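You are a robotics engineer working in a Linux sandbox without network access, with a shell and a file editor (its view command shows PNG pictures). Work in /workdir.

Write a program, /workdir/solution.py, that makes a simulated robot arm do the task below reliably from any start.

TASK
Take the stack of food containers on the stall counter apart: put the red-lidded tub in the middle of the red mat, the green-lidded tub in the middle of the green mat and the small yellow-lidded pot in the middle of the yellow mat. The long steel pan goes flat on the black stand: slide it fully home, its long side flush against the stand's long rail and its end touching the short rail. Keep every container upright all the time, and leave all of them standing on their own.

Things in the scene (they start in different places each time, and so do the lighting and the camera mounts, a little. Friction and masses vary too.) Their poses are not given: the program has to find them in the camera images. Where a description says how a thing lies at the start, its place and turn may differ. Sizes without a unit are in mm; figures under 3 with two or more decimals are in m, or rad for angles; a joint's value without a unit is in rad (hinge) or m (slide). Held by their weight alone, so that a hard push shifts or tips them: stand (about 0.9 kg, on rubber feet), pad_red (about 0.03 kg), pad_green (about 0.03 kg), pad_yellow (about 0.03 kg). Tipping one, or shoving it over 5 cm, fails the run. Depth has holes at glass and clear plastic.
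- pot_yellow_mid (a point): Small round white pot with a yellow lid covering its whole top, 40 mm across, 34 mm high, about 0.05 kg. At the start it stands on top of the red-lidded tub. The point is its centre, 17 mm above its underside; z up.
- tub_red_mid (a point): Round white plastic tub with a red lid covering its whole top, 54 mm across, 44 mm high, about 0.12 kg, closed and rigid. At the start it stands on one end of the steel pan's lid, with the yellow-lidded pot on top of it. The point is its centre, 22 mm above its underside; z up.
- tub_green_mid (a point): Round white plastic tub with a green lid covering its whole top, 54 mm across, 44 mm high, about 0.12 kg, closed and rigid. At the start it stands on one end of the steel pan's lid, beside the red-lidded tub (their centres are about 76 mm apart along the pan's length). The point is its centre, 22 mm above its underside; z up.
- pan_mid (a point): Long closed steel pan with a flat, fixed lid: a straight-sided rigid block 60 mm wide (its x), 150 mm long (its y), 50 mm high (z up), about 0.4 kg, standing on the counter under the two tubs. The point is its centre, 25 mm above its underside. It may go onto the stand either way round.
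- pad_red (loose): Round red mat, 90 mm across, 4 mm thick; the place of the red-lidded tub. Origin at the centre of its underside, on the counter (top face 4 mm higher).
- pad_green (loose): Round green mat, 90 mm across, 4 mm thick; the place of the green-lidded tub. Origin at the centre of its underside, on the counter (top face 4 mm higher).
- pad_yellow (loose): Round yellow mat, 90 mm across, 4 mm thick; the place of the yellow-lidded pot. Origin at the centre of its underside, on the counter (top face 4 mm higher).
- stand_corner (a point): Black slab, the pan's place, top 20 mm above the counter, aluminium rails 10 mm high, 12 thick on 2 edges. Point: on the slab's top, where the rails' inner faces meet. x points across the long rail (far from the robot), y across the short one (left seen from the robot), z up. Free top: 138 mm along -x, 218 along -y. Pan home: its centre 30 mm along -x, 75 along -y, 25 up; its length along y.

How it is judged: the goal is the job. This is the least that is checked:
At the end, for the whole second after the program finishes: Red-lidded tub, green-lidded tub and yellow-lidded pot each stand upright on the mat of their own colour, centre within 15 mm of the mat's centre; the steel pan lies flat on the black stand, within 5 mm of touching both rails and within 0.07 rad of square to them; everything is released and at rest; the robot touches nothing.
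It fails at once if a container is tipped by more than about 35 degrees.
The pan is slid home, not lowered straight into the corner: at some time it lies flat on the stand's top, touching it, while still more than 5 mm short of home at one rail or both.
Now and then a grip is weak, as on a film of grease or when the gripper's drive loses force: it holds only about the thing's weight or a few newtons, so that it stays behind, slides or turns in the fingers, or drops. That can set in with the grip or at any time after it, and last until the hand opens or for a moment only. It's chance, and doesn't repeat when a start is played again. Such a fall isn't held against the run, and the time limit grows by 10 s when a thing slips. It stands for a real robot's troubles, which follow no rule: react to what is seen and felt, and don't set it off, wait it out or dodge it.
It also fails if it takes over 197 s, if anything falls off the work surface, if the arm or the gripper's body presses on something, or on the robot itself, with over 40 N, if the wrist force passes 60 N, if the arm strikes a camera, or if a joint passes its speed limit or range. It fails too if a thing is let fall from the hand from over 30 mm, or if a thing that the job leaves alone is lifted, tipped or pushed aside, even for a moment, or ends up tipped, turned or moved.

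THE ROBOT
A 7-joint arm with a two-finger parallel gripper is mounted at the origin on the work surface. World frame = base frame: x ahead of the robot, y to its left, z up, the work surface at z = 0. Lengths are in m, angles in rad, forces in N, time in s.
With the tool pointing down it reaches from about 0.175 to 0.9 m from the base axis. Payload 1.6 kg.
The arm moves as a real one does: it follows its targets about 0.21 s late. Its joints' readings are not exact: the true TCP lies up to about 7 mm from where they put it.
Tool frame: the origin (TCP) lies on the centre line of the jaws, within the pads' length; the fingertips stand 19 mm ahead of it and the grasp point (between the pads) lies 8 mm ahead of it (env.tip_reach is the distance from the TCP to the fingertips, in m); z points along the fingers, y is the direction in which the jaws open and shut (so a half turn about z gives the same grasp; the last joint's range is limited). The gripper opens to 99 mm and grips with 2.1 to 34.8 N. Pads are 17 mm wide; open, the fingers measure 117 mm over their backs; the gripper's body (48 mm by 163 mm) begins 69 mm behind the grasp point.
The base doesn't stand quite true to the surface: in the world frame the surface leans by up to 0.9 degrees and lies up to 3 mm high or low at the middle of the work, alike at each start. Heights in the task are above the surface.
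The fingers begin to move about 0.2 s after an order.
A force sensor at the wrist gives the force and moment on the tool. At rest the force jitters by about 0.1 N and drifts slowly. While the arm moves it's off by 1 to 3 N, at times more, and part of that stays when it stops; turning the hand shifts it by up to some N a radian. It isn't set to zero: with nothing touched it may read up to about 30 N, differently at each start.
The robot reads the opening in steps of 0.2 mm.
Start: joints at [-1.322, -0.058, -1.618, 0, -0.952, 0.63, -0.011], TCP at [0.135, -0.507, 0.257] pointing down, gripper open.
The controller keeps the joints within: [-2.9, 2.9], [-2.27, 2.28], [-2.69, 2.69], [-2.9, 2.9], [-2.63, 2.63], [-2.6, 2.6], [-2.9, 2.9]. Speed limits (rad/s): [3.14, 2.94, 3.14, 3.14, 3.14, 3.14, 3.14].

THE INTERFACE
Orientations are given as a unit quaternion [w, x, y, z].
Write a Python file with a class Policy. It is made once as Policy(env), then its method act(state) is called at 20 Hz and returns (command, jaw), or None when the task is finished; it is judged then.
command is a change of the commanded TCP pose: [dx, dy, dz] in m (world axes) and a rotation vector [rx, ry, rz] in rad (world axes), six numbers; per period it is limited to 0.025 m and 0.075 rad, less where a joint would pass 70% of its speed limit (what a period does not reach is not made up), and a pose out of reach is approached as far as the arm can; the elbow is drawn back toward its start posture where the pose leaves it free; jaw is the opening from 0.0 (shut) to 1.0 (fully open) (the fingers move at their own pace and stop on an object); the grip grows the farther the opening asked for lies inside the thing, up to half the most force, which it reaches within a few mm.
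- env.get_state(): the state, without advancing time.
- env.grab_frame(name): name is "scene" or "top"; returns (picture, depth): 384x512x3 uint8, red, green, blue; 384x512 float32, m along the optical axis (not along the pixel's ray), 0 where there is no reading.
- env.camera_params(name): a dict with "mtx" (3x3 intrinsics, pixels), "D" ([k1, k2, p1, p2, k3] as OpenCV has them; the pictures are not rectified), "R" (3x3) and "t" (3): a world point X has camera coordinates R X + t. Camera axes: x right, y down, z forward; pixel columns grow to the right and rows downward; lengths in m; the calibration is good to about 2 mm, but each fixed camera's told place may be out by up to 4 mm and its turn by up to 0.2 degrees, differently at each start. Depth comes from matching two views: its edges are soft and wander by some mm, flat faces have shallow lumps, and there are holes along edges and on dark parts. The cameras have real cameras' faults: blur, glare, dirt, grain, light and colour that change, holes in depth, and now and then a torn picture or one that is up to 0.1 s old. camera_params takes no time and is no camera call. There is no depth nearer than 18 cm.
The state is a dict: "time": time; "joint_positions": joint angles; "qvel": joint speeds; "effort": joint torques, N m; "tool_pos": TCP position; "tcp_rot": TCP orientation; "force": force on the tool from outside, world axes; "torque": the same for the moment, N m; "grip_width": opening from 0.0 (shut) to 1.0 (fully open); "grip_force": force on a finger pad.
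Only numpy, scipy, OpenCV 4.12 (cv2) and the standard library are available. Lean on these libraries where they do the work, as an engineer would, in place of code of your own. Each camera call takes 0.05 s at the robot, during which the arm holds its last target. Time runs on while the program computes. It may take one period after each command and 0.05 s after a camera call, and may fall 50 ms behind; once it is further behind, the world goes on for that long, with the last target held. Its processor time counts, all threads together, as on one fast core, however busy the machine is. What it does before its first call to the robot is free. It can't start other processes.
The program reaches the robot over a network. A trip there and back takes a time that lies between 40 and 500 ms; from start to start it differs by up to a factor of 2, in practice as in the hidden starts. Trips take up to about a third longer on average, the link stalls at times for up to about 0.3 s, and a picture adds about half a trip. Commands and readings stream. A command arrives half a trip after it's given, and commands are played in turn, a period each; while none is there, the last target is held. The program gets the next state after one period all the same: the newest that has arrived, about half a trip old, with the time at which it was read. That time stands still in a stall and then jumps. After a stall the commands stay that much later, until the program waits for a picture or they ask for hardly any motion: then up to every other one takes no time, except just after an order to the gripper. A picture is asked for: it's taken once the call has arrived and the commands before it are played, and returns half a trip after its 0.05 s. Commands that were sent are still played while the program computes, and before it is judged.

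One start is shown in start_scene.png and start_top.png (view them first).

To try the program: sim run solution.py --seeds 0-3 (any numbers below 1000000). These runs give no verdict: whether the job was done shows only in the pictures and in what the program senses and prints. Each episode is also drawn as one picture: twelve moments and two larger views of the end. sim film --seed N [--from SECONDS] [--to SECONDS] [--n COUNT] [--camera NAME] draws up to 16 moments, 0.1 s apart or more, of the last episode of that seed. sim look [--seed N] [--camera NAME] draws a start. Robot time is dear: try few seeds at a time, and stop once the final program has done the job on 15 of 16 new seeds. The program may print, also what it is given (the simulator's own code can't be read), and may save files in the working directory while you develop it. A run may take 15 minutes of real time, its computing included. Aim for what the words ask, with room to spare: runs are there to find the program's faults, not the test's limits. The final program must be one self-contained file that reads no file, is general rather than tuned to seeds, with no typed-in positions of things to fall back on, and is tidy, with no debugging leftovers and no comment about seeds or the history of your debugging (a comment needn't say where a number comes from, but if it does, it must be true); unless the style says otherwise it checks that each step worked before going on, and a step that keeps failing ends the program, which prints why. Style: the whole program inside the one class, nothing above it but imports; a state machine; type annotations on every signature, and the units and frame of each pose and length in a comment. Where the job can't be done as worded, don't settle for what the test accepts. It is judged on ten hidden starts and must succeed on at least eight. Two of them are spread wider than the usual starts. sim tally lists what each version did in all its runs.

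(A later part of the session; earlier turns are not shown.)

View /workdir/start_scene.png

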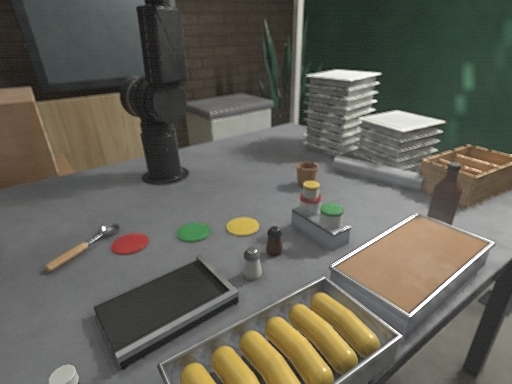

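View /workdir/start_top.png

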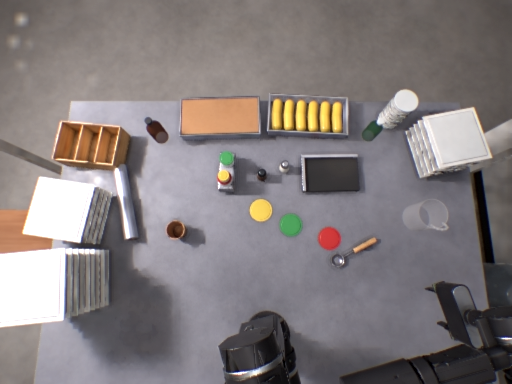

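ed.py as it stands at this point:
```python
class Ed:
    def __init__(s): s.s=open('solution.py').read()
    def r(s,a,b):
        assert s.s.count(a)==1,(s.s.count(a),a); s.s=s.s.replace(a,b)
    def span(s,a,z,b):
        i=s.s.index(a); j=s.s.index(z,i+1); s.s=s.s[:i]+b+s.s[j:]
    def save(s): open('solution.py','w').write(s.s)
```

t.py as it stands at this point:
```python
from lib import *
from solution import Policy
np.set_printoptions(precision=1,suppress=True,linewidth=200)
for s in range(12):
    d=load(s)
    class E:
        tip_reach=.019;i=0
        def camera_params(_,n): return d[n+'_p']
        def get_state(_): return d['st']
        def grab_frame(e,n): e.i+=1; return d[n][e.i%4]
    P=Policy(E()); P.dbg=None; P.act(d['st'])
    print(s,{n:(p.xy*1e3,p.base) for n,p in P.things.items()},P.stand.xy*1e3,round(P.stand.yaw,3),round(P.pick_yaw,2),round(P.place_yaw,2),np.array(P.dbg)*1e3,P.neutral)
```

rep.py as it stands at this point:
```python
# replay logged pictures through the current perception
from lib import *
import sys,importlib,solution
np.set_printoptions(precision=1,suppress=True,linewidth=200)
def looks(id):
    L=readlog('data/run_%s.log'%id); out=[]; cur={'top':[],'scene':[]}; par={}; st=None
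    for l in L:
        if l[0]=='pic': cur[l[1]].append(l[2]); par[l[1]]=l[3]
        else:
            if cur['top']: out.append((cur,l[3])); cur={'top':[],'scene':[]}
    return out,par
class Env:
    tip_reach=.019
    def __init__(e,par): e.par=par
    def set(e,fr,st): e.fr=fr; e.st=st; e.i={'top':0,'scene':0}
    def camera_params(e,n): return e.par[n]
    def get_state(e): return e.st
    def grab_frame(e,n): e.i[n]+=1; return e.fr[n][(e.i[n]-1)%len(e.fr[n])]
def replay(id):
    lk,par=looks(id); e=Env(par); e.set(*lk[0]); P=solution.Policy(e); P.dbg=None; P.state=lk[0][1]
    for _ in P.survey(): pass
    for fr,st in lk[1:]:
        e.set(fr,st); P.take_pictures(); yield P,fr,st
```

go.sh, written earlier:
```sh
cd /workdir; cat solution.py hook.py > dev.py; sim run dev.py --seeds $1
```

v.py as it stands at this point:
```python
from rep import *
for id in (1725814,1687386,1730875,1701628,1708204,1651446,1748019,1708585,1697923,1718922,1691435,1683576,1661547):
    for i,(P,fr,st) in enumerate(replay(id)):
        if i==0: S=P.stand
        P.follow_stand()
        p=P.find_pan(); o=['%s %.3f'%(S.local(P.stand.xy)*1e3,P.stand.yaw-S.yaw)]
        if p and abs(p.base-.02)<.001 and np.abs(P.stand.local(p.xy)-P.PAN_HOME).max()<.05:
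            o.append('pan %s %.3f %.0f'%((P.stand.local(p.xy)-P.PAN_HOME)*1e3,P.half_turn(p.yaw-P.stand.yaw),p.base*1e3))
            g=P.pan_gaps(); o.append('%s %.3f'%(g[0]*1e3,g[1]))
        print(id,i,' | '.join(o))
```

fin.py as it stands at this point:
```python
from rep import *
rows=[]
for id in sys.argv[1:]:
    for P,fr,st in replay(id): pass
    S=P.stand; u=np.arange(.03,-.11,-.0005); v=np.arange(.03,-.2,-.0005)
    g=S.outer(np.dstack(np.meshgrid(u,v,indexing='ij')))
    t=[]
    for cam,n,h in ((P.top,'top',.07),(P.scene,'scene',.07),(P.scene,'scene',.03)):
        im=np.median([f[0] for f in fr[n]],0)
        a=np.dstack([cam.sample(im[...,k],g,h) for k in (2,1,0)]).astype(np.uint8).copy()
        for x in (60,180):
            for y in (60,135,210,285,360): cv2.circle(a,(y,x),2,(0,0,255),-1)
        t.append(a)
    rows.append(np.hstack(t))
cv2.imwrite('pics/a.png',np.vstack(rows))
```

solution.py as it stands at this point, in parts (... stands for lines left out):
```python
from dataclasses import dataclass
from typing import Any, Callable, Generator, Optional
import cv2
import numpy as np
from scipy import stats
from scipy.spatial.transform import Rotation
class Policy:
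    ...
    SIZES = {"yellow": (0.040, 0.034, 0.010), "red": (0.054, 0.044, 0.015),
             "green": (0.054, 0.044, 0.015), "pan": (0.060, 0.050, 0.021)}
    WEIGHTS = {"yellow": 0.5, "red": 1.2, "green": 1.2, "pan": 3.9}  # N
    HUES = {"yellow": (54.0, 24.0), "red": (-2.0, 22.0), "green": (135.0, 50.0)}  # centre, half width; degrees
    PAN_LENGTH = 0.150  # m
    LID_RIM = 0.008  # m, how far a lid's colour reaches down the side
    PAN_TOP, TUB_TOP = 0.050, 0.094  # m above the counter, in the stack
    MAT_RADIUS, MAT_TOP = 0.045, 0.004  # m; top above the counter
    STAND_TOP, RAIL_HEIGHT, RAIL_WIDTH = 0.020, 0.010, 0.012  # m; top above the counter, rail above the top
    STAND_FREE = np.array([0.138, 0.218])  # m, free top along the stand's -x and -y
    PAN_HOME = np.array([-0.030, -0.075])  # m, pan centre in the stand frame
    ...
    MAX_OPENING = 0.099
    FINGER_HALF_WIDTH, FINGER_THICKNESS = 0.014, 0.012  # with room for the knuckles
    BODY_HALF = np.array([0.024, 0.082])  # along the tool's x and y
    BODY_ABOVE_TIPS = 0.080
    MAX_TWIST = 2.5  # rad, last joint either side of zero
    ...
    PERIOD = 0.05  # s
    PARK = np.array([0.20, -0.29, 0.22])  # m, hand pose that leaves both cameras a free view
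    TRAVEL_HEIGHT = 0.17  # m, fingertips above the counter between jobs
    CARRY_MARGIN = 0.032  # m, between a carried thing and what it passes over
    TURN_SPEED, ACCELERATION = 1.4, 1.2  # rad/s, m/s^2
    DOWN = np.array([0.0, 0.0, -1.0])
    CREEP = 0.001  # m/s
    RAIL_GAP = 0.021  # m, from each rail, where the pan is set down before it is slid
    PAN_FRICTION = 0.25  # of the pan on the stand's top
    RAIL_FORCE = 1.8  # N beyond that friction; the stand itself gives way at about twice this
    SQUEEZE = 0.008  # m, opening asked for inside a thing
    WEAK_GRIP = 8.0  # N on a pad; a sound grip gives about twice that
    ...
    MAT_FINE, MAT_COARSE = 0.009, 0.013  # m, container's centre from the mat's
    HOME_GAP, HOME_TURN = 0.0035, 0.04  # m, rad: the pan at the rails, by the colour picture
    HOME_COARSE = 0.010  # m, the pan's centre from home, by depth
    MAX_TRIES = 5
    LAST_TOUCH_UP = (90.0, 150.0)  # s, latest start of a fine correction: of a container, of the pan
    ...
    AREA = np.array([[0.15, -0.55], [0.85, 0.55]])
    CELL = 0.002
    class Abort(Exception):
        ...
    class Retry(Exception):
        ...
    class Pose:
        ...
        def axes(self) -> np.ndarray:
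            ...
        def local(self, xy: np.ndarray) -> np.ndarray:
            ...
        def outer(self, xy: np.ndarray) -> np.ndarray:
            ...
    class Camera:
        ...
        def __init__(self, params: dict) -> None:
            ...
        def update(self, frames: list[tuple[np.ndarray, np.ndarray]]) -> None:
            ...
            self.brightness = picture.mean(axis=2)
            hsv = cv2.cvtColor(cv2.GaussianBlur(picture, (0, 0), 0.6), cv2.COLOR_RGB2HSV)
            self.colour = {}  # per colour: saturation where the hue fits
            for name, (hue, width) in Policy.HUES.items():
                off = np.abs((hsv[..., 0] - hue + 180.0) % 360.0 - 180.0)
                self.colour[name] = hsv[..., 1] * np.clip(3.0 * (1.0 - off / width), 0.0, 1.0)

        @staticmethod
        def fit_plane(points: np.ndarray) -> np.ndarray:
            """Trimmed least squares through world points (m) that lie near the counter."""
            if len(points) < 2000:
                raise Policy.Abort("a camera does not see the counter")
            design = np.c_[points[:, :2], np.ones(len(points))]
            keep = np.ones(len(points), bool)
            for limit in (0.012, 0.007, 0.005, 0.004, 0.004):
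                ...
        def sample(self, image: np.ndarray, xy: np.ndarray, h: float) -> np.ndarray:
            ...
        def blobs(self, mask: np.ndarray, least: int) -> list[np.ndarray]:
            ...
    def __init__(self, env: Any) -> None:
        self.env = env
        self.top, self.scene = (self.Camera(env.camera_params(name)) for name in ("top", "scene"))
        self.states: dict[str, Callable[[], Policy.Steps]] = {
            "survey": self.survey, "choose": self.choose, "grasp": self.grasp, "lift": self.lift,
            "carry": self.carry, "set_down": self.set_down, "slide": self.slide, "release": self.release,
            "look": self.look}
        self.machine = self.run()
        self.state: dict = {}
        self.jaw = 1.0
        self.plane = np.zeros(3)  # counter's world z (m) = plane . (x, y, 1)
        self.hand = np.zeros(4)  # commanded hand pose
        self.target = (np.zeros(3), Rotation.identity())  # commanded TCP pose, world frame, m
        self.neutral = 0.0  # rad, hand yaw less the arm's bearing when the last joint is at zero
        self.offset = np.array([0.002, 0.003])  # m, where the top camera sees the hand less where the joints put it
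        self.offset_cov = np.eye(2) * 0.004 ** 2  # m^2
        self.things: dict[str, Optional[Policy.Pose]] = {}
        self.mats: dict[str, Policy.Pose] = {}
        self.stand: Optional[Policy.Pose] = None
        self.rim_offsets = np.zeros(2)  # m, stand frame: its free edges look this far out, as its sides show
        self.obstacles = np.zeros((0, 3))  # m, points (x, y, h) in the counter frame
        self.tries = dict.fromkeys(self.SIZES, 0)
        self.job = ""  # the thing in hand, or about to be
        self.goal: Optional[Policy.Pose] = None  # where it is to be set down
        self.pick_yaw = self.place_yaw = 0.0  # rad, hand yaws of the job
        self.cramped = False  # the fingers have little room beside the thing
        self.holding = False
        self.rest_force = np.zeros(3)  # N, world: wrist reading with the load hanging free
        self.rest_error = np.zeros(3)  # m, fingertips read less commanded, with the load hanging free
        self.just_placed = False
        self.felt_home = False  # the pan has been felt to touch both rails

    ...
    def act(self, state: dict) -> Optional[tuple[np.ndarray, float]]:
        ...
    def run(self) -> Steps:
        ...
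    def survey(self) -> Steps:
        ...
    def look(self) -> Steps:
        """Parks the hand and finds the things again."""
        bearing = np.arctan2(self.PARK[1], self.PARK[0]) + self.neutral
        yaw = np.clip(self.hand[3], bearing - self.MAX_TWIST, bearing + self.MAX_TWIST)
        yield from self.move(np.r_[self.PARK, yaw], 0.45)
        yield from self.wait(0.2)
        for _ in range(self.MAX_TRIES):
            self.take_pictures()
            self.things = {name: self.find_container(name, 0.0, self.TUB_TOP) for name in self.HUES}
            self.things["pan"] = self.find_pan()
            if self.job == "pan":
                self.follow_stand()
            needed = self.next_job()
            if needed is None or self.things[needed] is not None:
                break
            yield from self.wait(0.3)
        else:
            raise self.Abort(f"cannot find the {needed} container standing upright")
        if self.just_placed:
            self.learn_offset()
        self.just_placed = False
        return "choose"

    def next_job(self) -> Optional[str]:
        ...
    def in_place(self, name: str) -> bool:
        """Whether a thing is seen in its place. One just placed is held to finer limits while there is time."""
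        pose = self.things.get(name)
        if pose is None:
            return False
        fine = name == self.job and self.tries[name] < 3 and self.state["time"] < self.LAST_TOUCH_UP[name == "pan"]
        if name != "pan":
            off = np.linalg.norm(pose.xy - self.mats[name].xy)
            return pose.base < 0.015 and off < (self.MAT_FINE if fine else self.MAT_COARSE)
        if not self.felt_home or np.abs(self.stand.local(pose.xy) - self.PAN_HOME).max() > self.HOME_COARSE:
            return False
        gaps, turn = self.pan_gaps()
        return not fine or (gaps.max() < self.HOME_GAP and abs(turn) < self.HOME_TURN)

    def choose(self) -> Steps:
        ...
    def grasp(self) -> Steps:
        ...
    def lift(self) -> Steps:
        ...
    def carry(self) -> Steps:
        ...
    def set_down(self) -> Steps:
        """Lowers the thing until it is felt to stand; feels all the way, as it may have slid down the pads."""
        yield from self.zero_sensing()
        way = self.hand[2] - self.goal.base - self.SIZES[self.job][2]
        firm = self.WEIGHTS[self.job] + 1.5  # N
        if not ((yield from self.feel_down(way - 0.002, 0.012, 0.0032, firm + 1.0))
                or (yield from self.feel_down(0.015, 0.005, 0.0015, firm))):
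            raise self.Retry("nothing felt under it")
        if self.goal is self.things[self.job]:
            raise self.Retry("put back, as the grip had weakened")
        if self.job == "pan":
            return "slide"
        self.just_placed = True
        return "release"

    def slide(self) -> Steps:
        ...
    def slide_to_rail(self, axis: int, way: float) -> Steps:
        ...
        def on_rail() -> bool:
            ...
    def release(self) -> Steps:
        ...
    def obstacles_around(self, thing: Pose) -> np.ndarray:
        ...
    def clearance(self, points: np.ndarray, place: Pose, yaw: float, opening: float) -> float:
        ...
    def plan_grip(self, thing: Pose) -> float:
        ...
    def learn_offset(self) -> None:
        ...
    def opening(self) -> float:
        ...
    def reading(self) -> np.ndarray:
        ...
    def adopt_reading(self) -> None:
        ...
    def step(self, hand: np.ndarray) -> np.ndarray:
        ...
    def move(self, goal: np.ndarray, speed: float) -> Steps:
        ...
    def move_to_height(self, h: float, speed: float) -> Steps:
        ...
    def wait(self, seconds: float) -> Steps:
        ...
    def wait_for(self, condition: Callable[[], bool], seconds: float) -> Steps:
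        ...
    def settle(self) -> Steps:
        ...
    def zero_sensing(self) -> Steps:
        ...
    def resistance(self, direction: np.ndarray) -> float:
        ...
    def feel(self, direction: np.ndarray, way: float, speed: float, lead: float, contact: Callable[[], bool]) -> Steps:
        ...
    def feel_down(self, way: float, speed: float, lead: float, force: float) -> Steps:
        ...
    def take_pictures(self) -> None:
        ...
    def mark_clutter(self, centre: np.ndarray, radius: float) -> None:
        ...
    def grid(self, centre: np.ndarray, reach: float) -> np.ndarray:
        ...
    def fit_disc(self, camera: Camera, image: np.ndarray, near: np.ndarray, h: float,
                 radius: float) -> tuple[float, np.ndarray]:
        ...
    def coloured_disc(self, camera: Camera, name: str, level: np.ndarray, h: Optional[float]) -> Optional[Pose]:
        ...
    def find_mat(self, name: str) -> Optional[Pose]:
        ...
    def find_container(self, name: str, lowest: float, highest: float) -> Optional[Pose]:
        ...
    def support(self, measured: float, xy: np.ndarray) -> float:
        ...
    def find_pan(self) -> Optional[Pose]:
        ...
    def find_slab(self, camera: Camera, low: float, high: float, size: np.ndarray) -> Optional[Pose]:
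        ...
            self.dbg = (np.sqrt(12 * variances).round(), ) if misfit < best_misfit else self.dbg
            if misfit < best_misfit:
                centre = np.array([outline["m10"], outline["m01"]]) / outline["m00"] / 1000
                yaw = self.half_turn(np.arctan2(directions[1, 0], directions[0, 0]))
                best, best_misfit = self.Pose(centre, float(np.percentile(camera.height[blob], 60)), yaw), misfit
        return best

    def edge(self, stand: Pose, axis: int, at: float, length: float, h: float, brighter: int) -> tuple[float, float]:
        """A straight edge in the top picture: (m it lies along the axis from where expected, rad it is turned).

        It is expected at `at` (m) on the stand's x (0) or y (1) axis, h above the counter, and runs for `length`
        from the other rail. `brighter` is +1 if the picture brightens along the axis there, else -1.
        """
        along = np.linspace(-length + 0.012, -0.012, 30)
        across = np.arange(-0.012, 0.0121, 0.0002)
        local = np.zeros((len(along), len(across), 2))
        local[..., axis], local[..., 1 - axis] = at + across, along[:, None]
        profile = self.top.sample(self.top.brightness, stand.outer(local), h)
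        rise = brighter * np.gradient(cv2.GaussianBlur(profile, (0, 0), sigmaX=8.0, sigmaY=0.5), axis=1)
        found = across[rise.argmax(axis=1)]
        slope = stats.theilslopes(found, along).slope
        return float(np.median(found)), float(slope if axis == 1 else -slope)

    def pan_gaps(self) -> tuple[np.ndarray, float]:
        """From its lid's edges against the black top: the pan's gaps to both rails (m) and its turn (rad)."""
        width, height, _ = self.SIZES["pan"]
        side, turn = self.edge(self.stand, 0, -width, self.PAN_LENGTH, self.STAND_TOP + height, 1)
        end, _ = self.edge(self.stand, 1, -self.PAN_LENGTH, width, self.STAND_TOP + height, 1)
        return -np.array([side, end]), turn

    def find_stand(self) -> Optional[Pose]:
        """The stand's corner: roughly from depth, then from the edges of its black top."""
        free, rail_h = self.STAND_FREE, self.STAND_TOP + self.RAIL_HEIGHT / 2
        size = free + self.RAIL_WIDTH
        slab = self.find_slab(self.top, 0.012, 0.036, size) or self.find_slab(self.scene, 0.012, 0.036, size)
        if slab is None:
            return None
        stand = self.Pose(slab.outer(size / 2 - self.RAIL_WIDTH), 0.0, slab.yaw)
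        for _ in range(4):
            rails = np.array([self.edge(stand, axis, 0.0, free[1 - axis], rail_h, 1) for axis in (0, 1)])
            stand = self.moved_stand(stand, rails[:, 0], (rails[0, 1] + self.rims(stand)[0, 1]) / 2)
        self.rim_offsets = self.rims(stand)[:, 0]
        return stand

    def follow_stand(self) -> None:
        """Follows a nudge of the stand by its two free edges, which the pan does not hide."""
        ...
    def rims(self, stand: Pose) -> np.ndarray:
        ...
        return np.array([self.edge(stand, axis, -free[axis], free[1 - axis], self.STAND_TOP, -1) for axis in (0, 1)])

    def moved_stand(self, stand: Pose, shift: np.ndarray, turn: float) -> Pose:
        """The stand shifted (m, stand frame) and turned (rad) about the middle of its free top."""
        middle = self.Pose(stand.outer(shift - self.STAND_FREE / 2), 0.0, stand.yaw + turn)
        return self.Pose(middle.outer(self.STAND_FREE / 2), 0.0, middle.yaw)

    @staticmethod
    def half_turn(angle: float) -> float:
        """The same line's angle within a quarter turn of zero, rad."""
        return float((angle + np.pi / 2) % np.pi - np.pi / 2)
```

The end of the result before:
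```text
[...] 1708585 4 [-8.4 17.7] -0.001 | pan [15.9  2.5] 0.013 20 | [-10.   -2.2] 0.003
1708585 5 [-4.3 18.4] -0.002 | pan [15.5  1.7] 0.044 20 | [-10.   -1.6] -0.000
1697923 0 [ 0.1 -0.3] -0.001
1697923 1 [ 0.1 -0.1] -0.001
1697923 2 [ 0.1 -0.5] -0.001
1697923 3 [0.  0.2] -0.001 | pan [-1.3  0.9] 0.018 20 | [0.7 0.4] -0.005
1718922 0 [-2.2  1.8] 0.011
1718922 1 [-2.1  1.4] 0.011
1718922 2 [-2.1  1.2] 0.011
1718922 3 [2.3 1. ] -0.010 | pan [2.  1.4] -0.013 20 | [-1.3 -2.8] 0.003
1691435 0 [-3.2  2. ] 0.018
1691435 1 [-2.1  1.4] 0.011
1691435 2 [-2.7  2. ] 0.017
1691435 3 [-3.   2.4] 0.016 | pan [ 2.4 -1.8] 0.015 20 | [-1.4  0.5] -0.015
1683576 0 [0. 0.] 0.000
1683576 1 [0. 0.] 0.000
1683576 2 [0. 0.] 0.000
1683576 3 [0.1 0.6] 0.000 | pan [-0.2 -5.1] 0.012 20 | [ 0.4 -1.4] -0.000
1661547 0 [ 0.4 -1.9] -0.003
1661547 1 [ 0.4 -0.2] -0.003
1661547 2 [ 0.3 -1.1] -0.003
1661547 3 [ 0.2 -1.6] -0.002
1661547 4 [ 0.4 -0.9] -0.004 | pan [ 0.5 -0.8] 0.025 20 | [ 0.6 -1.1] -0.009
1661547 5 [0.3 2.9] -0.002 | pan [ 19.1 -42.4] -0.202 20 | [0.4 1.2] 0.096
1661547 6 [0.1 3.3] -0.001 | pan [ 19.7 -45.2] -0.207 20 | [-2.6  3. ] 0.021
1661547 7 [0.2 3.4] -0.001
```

```bash
cd /workdir; python3 - <<'E'
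from ed import Ed
e=Ed()
e.span("        for _ in range(4):\n            rails","    @staticmethod\n    def half_turn",'''        for _ in range(4):
            rails = np.array([self.edge(stand, axis, 0.0, free[1 - axis], rail_h, 1) for axis in (0, 1)])
            middle = stand.outer(rails[:, 0] - free / 2)
            stand = self.Pose(middle, 0.0, stand.yaw + rails[:, 1] @ [0.8, 0.2])
            stand.xy = stand.outer(free / 2)
        return stand

''')
e.span("        self.rim_offsets = np.zeros","        self.obstacles = np.zeros","")
e.r("""            if self.job == "pan":
                self.follow_stand()
""","")
e.r("""        if not self.felt_home or np.abs(self.stand.local(pose.xy) - self.PAN_HOME).max() > self.HOME_COARSE:
            return False
""","""        short = self.PAN_HOME - self.stand.local(pose.xy)  # negative if the stand gave way a little
        if not self.felt_home or short.max() > self.HOME_COARSE or short.min() < -2 * self.HOME_COARSE:
            return False
""")
e.r("h: float, brighter: int)","h: float)")
e.r("""from the other rail. `brighter` is +1 if the picture brightens along the axis there, else -1.""","from the other rail. The picture brightens along the axis there.")
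e.r("brighter * np.gradient","np.gradient"); e.r("rail_h, 1)","rail_h)")
e.s=e.s.replace("self.STAND_TOP + height, 1)","self.STAND_TOP + height)")
e.r("from the edges of its black top","from the edges of its rails against the black top")
e.save()
E
sed -i '/follow_stand/d; s/        print(id,i,/            print(id,i,/' v.py; python3 v.py; python3 t.py | cut -c 70-130
```

```text
1725814 3 [0. 0.] 0.000 | pan [-0.7 13.6] 0.025 20 | [ 0.6 -9.8] 0.006
1725814 4 [0. 0.] 0.000 | pan [-0.6 19.8] -0.037 20 | [-0.   6.1] -0.019
1725814 5 [0. 0.] 0.000 | pan [ 3.1 18.5] -0.001 20 | [-4.4  1.3] 0.020
1725814 6 [0. 0.] 0.000 | pan [ 3.1 18.3] 0.047 20 | [-5.6  8.9] 0.007
1687386 5 [0. 0.] 0.000 | pan [-0.5 14.8] -0.004 20 | [ -0.2 -10.1] 0.017
1687386 6 [0. 0.] 0.000 | pan [ 3.1 17.4] 0.039 20 | [-5.4  7.7] 0.020
1730875 3 [0. 0.] 0.000 | pan [1.3 3.8] -0.045 20 | [-1.2 -2.2] -0.006
1701628 4 [0. 0.] 0.000 | pan [1.4 1.5] 0.025 20 | [-2.3 -4.6] 0.023
1708204 3 [0. 0.] 0.000 | pan [5.9 2.8] 0.017 20 | [-5.7 -2.6] -0.003
1651446 3 [0. 0.] 0.000 | pan [1.  6.5] 0.022 20 | [-3.4 -6.6] -0.009
1748019 3 [0. 0.] 0.000 | pan [1.  1.3] 0.045 20 | [-1.5 -1.4] 0.006
1708585 3 [0. 0.] 0.000 | pan [ 4.  10.5] 0.014 20 | [-3.4 -9.4] 0.014
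1708585 4 [0. 0.] 0.000 | pan [ 7.3 20.3] 0.013 20 | [-6.6  6. ] 0.009
1708585 5 [0. 0.] 0.000 | pan [10.9 20.2] 0.043 20 | [-9.2  8.3] -0.000
1697923 3 [0. 0.] 0.000 | pan [-1.5  1.2] 0.020 20 | [1.  0.2] -0.003
1718922 3 [0. 0.] 0.000 | pan [3.6 2.7] -0.020 20 | [-3.  -3.9] -0.000
1691435 3 [0. 0.] 0.000 | pan [0.6 0.5] 0.038 20 | [ 0.6 -1.6] 0.008
1683576 3 [0. 0.] 0.000 | pan [-0.1 -4.4] 0.013 20 | [ 0.4 -2. ] 0.002
1661547 4 [0. 0.] 0.000 | pan [ 0.7 -1.7] 0.021 20 | [ 0.6 -0.3] -0.015
1661547 5 [0. 0.] 0.000 | pan [ 19.2 -39.6] -0.205 20 | [-0.9  0.6] 0.081
1661547 6 [0. 0.] 0.000 | pan [ 19.7 -42. ] -0.210 20 | [-2.8  8. ] 0.042
110.3]), 0.05)} [ 640.4 -125.2] -0.235 3.32 3.32 [1000.    30
6, -242.5]), 0.05)} [589.1 413. ] 0.144 2.09 2.09 [  34. 1000
7, -124.7]), 0.05)} [671.3 296.3] -0.039 2.79 2.79 [1000.    
1, -215.2]), 0.05)} [659.1 237.2] 0.118 2.97 2.97 [39.7 32.5 
188.1]), 0.05)} [ 621.7 -144.4] 0.143 3.32 3.32 [57.9 44.7 80
266.7]), 0.05)} [ 669.7 -157.5] 0.234 2.62 2.62 [31.  33.5 80
240.8]), 0.05)} [ 611.1 -168. ] 0.242 2.09 2.09 [70.5 36.4 80
4, -238.9]), 0.05)} [692.5 198.8] -0.023 2.09 2.09 [34.  91.1
254. ]), 0.05)} [ 607.4 -162.9] -0.151 2.79 2.79 [32.  54.3 8
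, -74. ]), 0.05)} [651.8 229.4] 0.163 2.97 2.97 [1000.    37.
.4, -339.1]), 0.05)} [623.4 289.3] 0.126 3.67 3.67 [32.9 48.7
 310.5]), 0.05)} [ 555.8 -213.2] -0.106 3.32 3.32 [1000.    7
```

```bash
cd /workdir; python3 - <<'E'
from ed import Ed
e=Ed()
e.r("        gaps, turn = self.pan_gaps()\n","        gaps, turn = self.pan_gaps()\n        gaps = np.minimum(gaps, short + self.HOME_COARSE / 2)  # a gap counts unless depth rules it out\n")
e.save()
E
sed -i 's|sim run dev.py --seeds $1|sim run dev.py --seeds $1 \| grep -v "set_down w.*gf 17.[234] dh -\\?[012]\\." \| sed "s/ stand \\[.*//"|' go.sh; bash go.sh 12,18,19,20
```

```text
seed 12: ran (114.26 s, 0.62 s of it while the program computed)
  peaks (forces smoothed over 0.04 s; joint_speed as a share of its limit): {'wrist_N': 15.93, 'joint_speed': 0.36}
  printed:
    ID 1687386
    2.0 survey y:[153.8  56.4]@94 g:[269.3 464.3]@50 off [2. 3.]
    5.0 choose yellow yaw 2.44 2.44 room [40.7 34.3 80. ]
    24.2 look y:[6.3 1. ]@4 r:[227.7 234. ]@50 g:[269.6 463.8]@50 p:[107.  459.6]@34 yaw 0.483 off [4.1 5.5]
    26.9 choose red yaw 1.92 1.75 room [20.9 34.4 92. ]
    48.0 look y:[5.5 0.5]@4 r:[-0.6 -2. ]@4 g:[269.9 464. ]@50 p:[105.2 460.7]@0 yaw 0.453 off [3.3 5.6]
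    50.4 choose green yaw 2.62 2.62 room [55.8 39.8 94. ]
    71.9 look y:[5.6 1.1]@4 r:[-0.5 -0.1]@4 g:[ 6.2 -2.6]@4 p:[102.3 455.9]@0 yaw 0.459 off [3.3 6.1]
    74.7 choose pan yaw 1.91 1.45 room [16.3 77.3 91. ]
    107.4 slide [-0.2  2.1]
    112.7 look y:[6.  1.9]@4 r:[ 0.3 -1.5]@4 g:[ 6.  -3.1]@4 p:[-2.1  0.7]@20 yaw -0.026 off [3.3 6.1]
       gaps [-0.5 -3.5] -0.006
    Done after 112.7 s
seed 18: ran (118.11 s, 0.71 s of it while the program computed)
  peaks (forces smoothed over 0.04 s; joint_speed as a share of its limit): {'wrist_N': 18.58, 'joint_speed': 0.43}
  printed:
    ID 1708585
    2.3 survey y:[ -2.2 402. ]@94 g:[ 23.9 149. ]@50 off [2. 3.]
    5.4 choose yellow yaw 2.97 2.97 room [1000.    40.6   80. ]
    26.6 look y:[6.8 0.9]@4 r:[ 74.6 103.5]@50 g:[ 25.  150.2]@50 p:[-59.6 615.1]@34 yaw 0.877 off [2.2 4.4]
    29.0 choose red yaw 3.14 3.14 room [32.3 39.4 94. ]
    50.9 look y:[ 6.6 -1. ]@4 r:[ 2.3 -2.2]@4 g:[ 23.9 149.5]@50 p:[-59.7 612.2]@0 yaw 0.917 off [2.5 3.3]
    53.3 choose green yaw 3.32 3.32 room [1000.    60.8   94. ]
    73.9 look y:[6.7 0.7]@4 r:[ 1.6 -1.4]@4 g:[3. 4.]@4 p:[-63.5 612.8]@0 yaw 0.844 off [1.5 4.7]
    77.0 choose pan yaw 2.61 1.76 room [  45. 1000.   99.]
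    110.7 slide [-0.8  4.9]
    116.5 look y:[ 7.  -2.2]@4 r:[ 2.1 -0.6]@4 g:[3.  4.1]@4 p:[2.3 4.6]@20 yaw 0.033 off [1.5 4.7]
       gaps [-2.  -3.8] -0.003
    Done after 116.5 s
seed 19: ran (112.98 s, 0.59 s of it while the program computed)
  peaks (forces smoothed over 0.04 s; joint_speed as a share of its limit): {'wrist_N': 13.07, 'joint_speed': 0.4}
  printed:
    ID 1725240
    2.1 survey y:[197.7  65.8]@94 g:[102.  206.8]@50 off [2. 3.]
    4.7 choose yellow yaw 3.14 3.14 room [1000.    33.2   80. ]
    20.1 set_down w 39.6 gf 14.6 dh -3.7
    25.9 look y:[-0.  4.]@4 r:[ 131.5 -112.4]@50 g:[100.9 206.4]@50 p:[ 85.8 392.6]@35 yaw -0.217 off [2.  5.7]
    27.9 choose red yaw 4.19 4.19 room [35.4 37.6 94. ]
    49.3 look y:[0.5 4.4]@4 r:[ 0.4 -0.8]@4 g:[100.6 206.3]@50 p:[ 86.5 393.2]@0 yaw -0.182 off [2.5 5.5]
    52.4 choose green yaw 3.32 3.32 room [113.2  58.6  94. ]
    73.7 look y:[0.1 5. ]@4 r:[-0.5 -1.1]@4 g:[4.2 4.4]@4 p:[ 84.1 388.8]@0 yaw -0.204 off [2.6 7.4]
    75.7 choose pan yaw 4.57 4.77 room [  62.5 1000.    99. ]
    106.0 slide [-4.1  1.2]
    111.4 look y:[1.3 3.3]@4 r:[ 0.1 -0.4]@4 g:[4.3 4.7]@4 p:[5.6 2. ]@20 yaw -0.016 off [2.6 7.4]
       gaps [-3.7 -4.3] 0.005
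    Done after 111.4 s
seed 20: ran (122.22 s, 0.58 s of it while the program computed)
  peaks (forces smoothed over 0.04 s; joint_speed as a share of its limit): {'wrist_N': 17.02, 'joint_speed': 0.43}
  printed:
    ID 1745799
    2.4 survey y:[271.9 278.7]@94 g:[ 323.1 -153.6]@50 off [2. 3.]
    5.5 choose yellow yaw 2.97 2.97 room [1000.   69.   80.]
    26.3 look y:[8.3 0.3]@4 r:[148.9  86.8]@50 g:[ 322.6 -153.2]@50 p:[100.3 401.2]@34 yaw -0.171 off [2.2 4.2]
    28.7 choose red yaw 4.19 4.19 room [30.6 35.9 94. ]
    52.0 look y:[ 9.4 -1.4]@4 r:[-1.   1.7]@4 g:[ 323.8 -154.8]@50 p:[ 96.9 399.3]@0 yaw -0.088 off [1.1 4.5]
    54.4 choose green yaw 3.84 3.84 room [63.2 75.  94. ]
    78.6 look y:[10.  -1.6]@4 r:[0.5 4. ]@4 g:[ 2.  -1.6]@4 p:[ 97.7 402.6]@0 yaw -0.107 off [1.8 3.6]
    80.8 choose pan yaw 4.40 4.50 room [  27.9 1000.    99. ]
    114.8 slide [-1.1  3. ]
    120.7 look y:[ 9.8 -1.1]@4 r:[-0.1  2.8]@4 g:[ 1.8 -1.3]@4 p:[4.1 3.5]@20 yaw -0.019 off [1.8 3.6]
       gaps [-1.5 -3.9] -0.000
    Done after 120.7 s
seed 12 drawn, picture: /workdir/pics/film_36_12.png
seed 18 drawn, picture: /workdir/pics/film_36_18.png
seed 19 drawn, picture: /workdir/pics/film_36_19.png
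seed 20 drawn, picture: /workdir/pics/film_36_20.png
4 run
```

```bash
cd /workdir; cat > v.py <<'E'
from rep import *
cols=[]
for id in sys.argv[1:]:
    for P,fr,st in replay(id): pass
    t=[]
    for n in ('yellow','green'):
        c=P.mats[n].xy; l=P.find_container(n,0,.094); print(id,n,(l.xy-c)*1e3, c)
        u=np.arange(.06,-.06,-.0005); g=c+np.dstack(np.meshgrid(u,u,indexing='ij')); h=P.SIZES[n][1]+.004
        im=np.median([f[0] for f in fr['top']],0)
        a=np.dstack([P.top.sample(im[...,k],g,h) for k in (2,1,0)]); a=np.clip((a-a.mean())*1.8+140,0,255).astype(np.uint8).copy()
        b=cv2.applyColorMap(np.clip(P.top.sample(np.nan_to_num(P.top.height),g,h)/.06*255,0,255).astype(np.uint8),cv2.COLORMAP_TURBO)
        for x in (a,b):
            cv2.circle(x,(120,120),2,(0,0,0),-1); d=(l.xy-c)*2000; cv2.circle(x,(int(120-d[1]),int(120-d[0])),int(P.SIZES[n][0]*1000),(255,0,255),1)
        t+= [a,b]
    cols.append(np.vstack(t))
cv2.imwrite('pics/a.png',np.hstack(cols))
E
python3 v.py 1687386 1708585 1745799 1748019 1725814 1730875 1691435
```

View /workdir/pics/a.png

```text
1687386 yellow [6.  1.9] [0.5 0.1]
1687386 green [ 6.  -3.1] [ 0.4 -0.3]
1708585 yellow [ 7.  -2.2] [ 0.5 -0.1]
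1708585 green [3.  4.1] [0.5 0.1]
1745799 yellow [ 9.8 -1.1] [ 0.4 -0.1]
1745799 green [ 1.8 -1.3] [0.3 0.3]
1748019 yellow [6.1 4.3] [ 0.5 -0.2]
1748019 green [-2.5 -0.6] [0.3 0.3]
1725814 yellow [5.7 4.6] [0.4 0.1]
1725814 green [5.1 1.4] [0.5 0.1]
1730875 yellow [0.5 4.9] [ 0.5 -0.1]
1730875 green [ 4.4 -2.8] [ 0.4 -0.1]
1691435 yellow [4.1 5.2] [0.4 0.2]
1691435 green [1.4 1.5] [ 0.4 -0.2]
```

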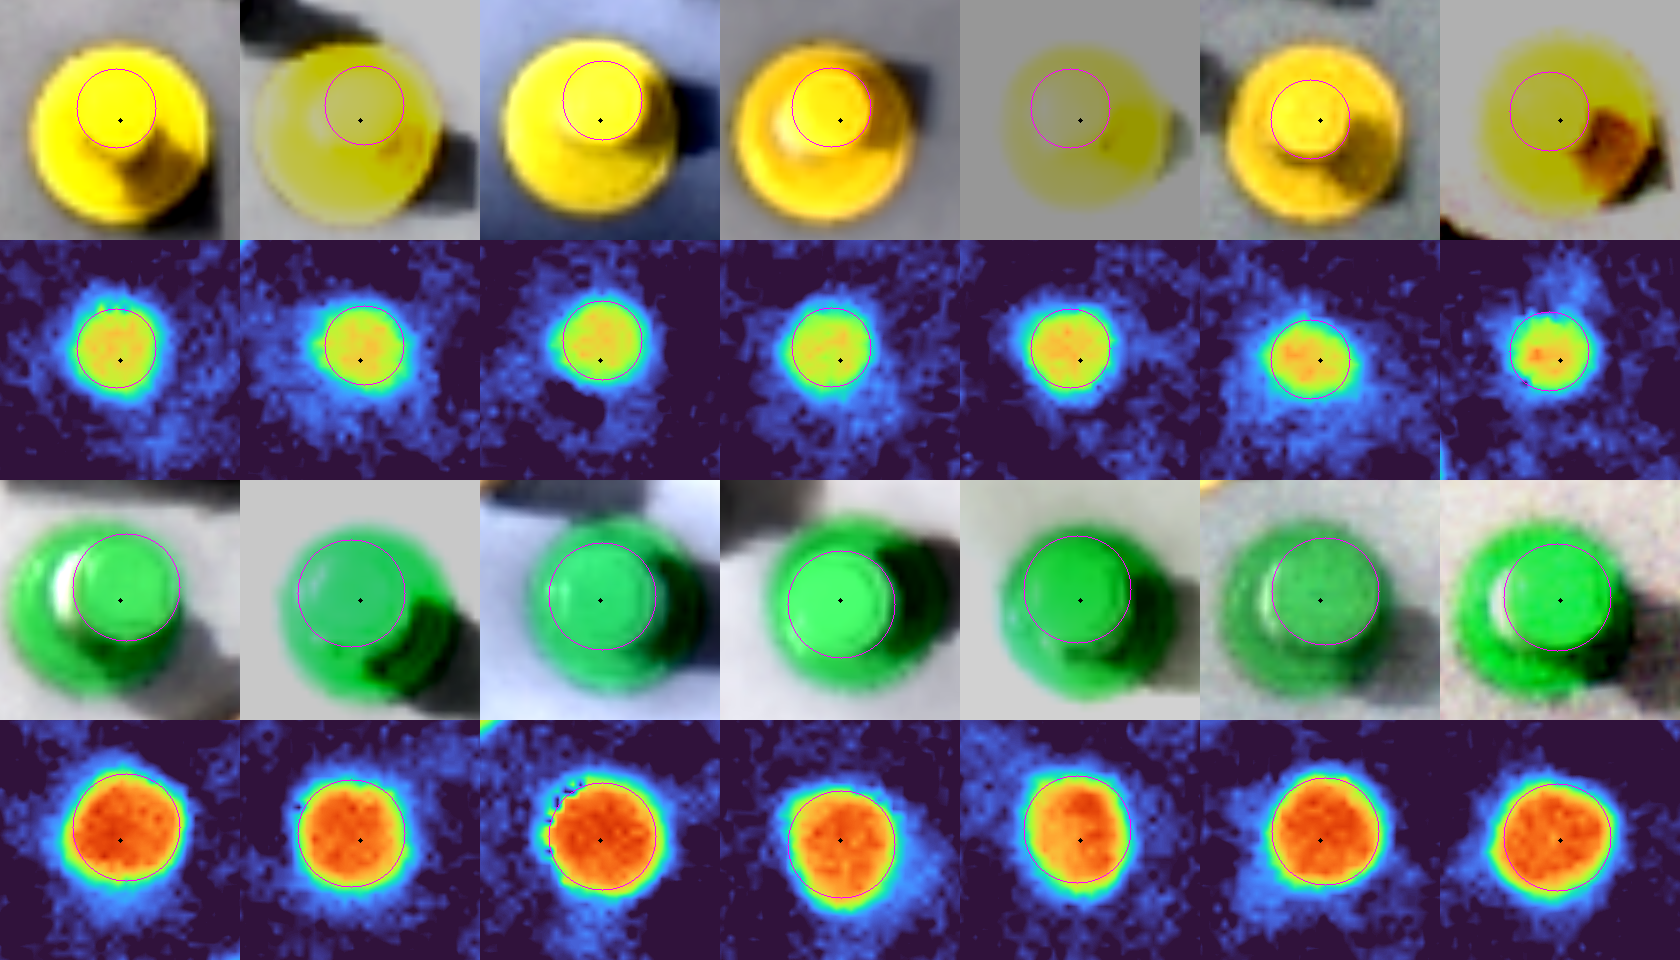

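```bash
cd /workdir; cat > reg.py <<'E'
from rep import *
import glob
rows=[]
for fn in glob.glob('data/run_*.log'):
    id=fn[9:-4]; L=[l for l in readlog(fn) if l[0]=='st']
    lk,par=looks(id); e=Env(par); e.set(*lk[0]); P=solution.Policy(e); P.dbg=None; P.state=lk[0][1]
    for _ in P.survey(): pass
    views=[(0,dict(P.things))]
    for fr,st in lk[1:5]:
        e.set(fr,st); P.take_pictures(); views.append((st['time'],{n:P.find_container(n,0,.094) for n in P.HUES}))
    for (t0,a),(t1,b) in zip(views,views[1:]):
        seg=[l for l in L if t0<=l[3]['time']<t1]
        g=[l for l in seg if l[1]=='grasp']; s=[l for l in seg if l[1]=='set_down']
        if not g or not s or g[0][2]=='pan': continue
        n=g[0][2]
        if a.get(n) is None or b[n] is None: continue
        rows.append((id,n,a[n].xy,g[-1][4],s[-1][4],b[n].xy,a[n].base))
pickle.dump(rows,open('data/rows.pkl','wb'))
E
python3 reg.py; cat > reg2.py <<'E'
import pickle,numpy as np
np.set_printoptions(precision=2,suppress=True,linewidth=200)
rows=pickle.load(open('data/rows.pkl','rb')); u=lambda a:np.array([np.cos(a),np.sin(a)])
def basis(p,terms):
    r=np.linalg.norm(p[:2]); rh=p[:2]/r; th=np.array([-rh[1],rh[0]])
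    d={'x':[1,0],'y':[0,1],'rad':rh,'tan':th*r,'sag':rh*(r-.5)*10,'tx':u(p[3]),'ty':u(p[3]+np.pi/2),'hx':np.array([p[2]*10,0]),'hy':np.array([0,p[2]*10])}
    return np.array([d[t] for t in terms]).T
for terms in (['x','y'],['x','y','sag'],['x','y','hx','hy'],['x','y','sag','tan'],['x','y','sag','tx','ty'],['x','y','sag','rad','tan','tx','ty','hx','hy']):
  for mb in (0,1):
    A=[];B=[]
    for id,n,o,hp,hq,q,_ in rows:
        xp,xq=u(hp[3]),u(hq[3]); y=q-hq[:2]-((o-hp[:2])@xp)*xq
        M=basis(hq,terms)-np.outer(xq,xp)@basis(hp,terms)
        if mb: M=np.c_[M,(q-[.28,.04])*10]
        A.append(M);B.append(y*1e3)
    A=np.vstack(A);B=np.hstack(B); c=np.linalg.lstsq(A,B,rcond=None)[0]; r=B-A@c
    print(terms,c,r.std().round(2),np.sqrt(np.diag(np.linalg.inv(A.T@A)))*r.std())
for n in ('yellow','red','green'):
    print(n,np.array([((q-hq[:2]-((o-hp[:2])@u(hp[3]))*u(hq[3]))@u(hq[3]))*-1e3 for id,m,o,hp,hq,q,_ in rows if m==n]).round())
E
python3 reg2.py
```

```text
['x', 'y'] [2.83 5.12] 2.86 [0.76 0.46]
['x', 'y'] [1.86 5.31 0.73] 2.69 [0.75 0.43 0.16]
['x', 'y', 'sag'] [ 2.6   5.06 -1.17] 2.7 [0.72 0.43 0.27]
['x', 'y', 'sag'] [ 2.06  5.2  -0.74  0.46] 2.63 [0.74 0.43 0.32 0.2 ]
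['x', 'y', 'hx', 'hy'] [ 3.44  4.87 -3.46  1.4 ] 2.57 [0.7  0.45 0.64 1.15]
['x', 'y', 'hx', 'hy'] [ 2.96  4.96 -2.75  1.29  0.27] 2.55 [0.79 0.46 0.84 1.14 0.21]
['x', 'y', 'sag', 'tan'] [ 2.81  0.39 -0.9  10.2 ] 2.11 [0.57 0.66 0.21 1.25]
['x', 'y', 'sag', 'tan'] [ 2.62  0.57 -0.76  9.89  0.16] 2.1 [0.6  0.69 0.26 1.28 0.16]
['x', 'y', 'sag', 'tx', 'ty'] [ 2.77  7.18 -1.18 -0.    1.92] 2.66 [7.26e-01 1.40e+00 3.00e-01 5.81e+15 1.21e+00]
['x', 'y', 'sag', 'tx', 'ty'] [ 2.23  7.35 -0.74 -0.    1.95  0.47] 2.59 [7.42e-01 1.37e+00 3.41e-01 5.66e+15 1.18e+00 1.94e-01]
['x', 'y', 'sag', 'rad', 'tan', 'tx', 'ty', 'hx', 'hy'] [ 2.41  3.43 -0.54  1.06 10.15 -0.    2.66 -1.17 -0.63] 2.0 [8.73e-01 1.16e+00 3.75e-01 7.62e-01 1.31e+00 4.50e+15 9.11e-01 9.97e-01 9.28e-01]
['x', 'y', 'sag', 'rad', 'tan', 'tx', 'ty', 'hx', 'hy'] [ 1.96  3.3  -0.57  2.13 10.25 -0.    2.68 -1.82 -0.6  -0.27] 1.99 [9.93e-01 1.16e+00 3.76e-01 1.38e+00 1.31e+00 4.48e+15 9.08e-01 1.22e+00 9.25e-01 2.95e-01]
yellow [ 8.  0.  7.  4. -0. -1.  1. -1.  2.  2.  0.  1.  3. -0.  2.  2.  5.  5. -1.]
red [ 1.  0.  2.  1. -0.  3.  4. -0.  2.  2. -5.  1.  1.  2.  6.  2. -2.]
green [ 0.  8.  4.  7.  5. -0.  2. -3.  4.  2.  2. -1.  1.  3.  5. -4.  1.]
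```

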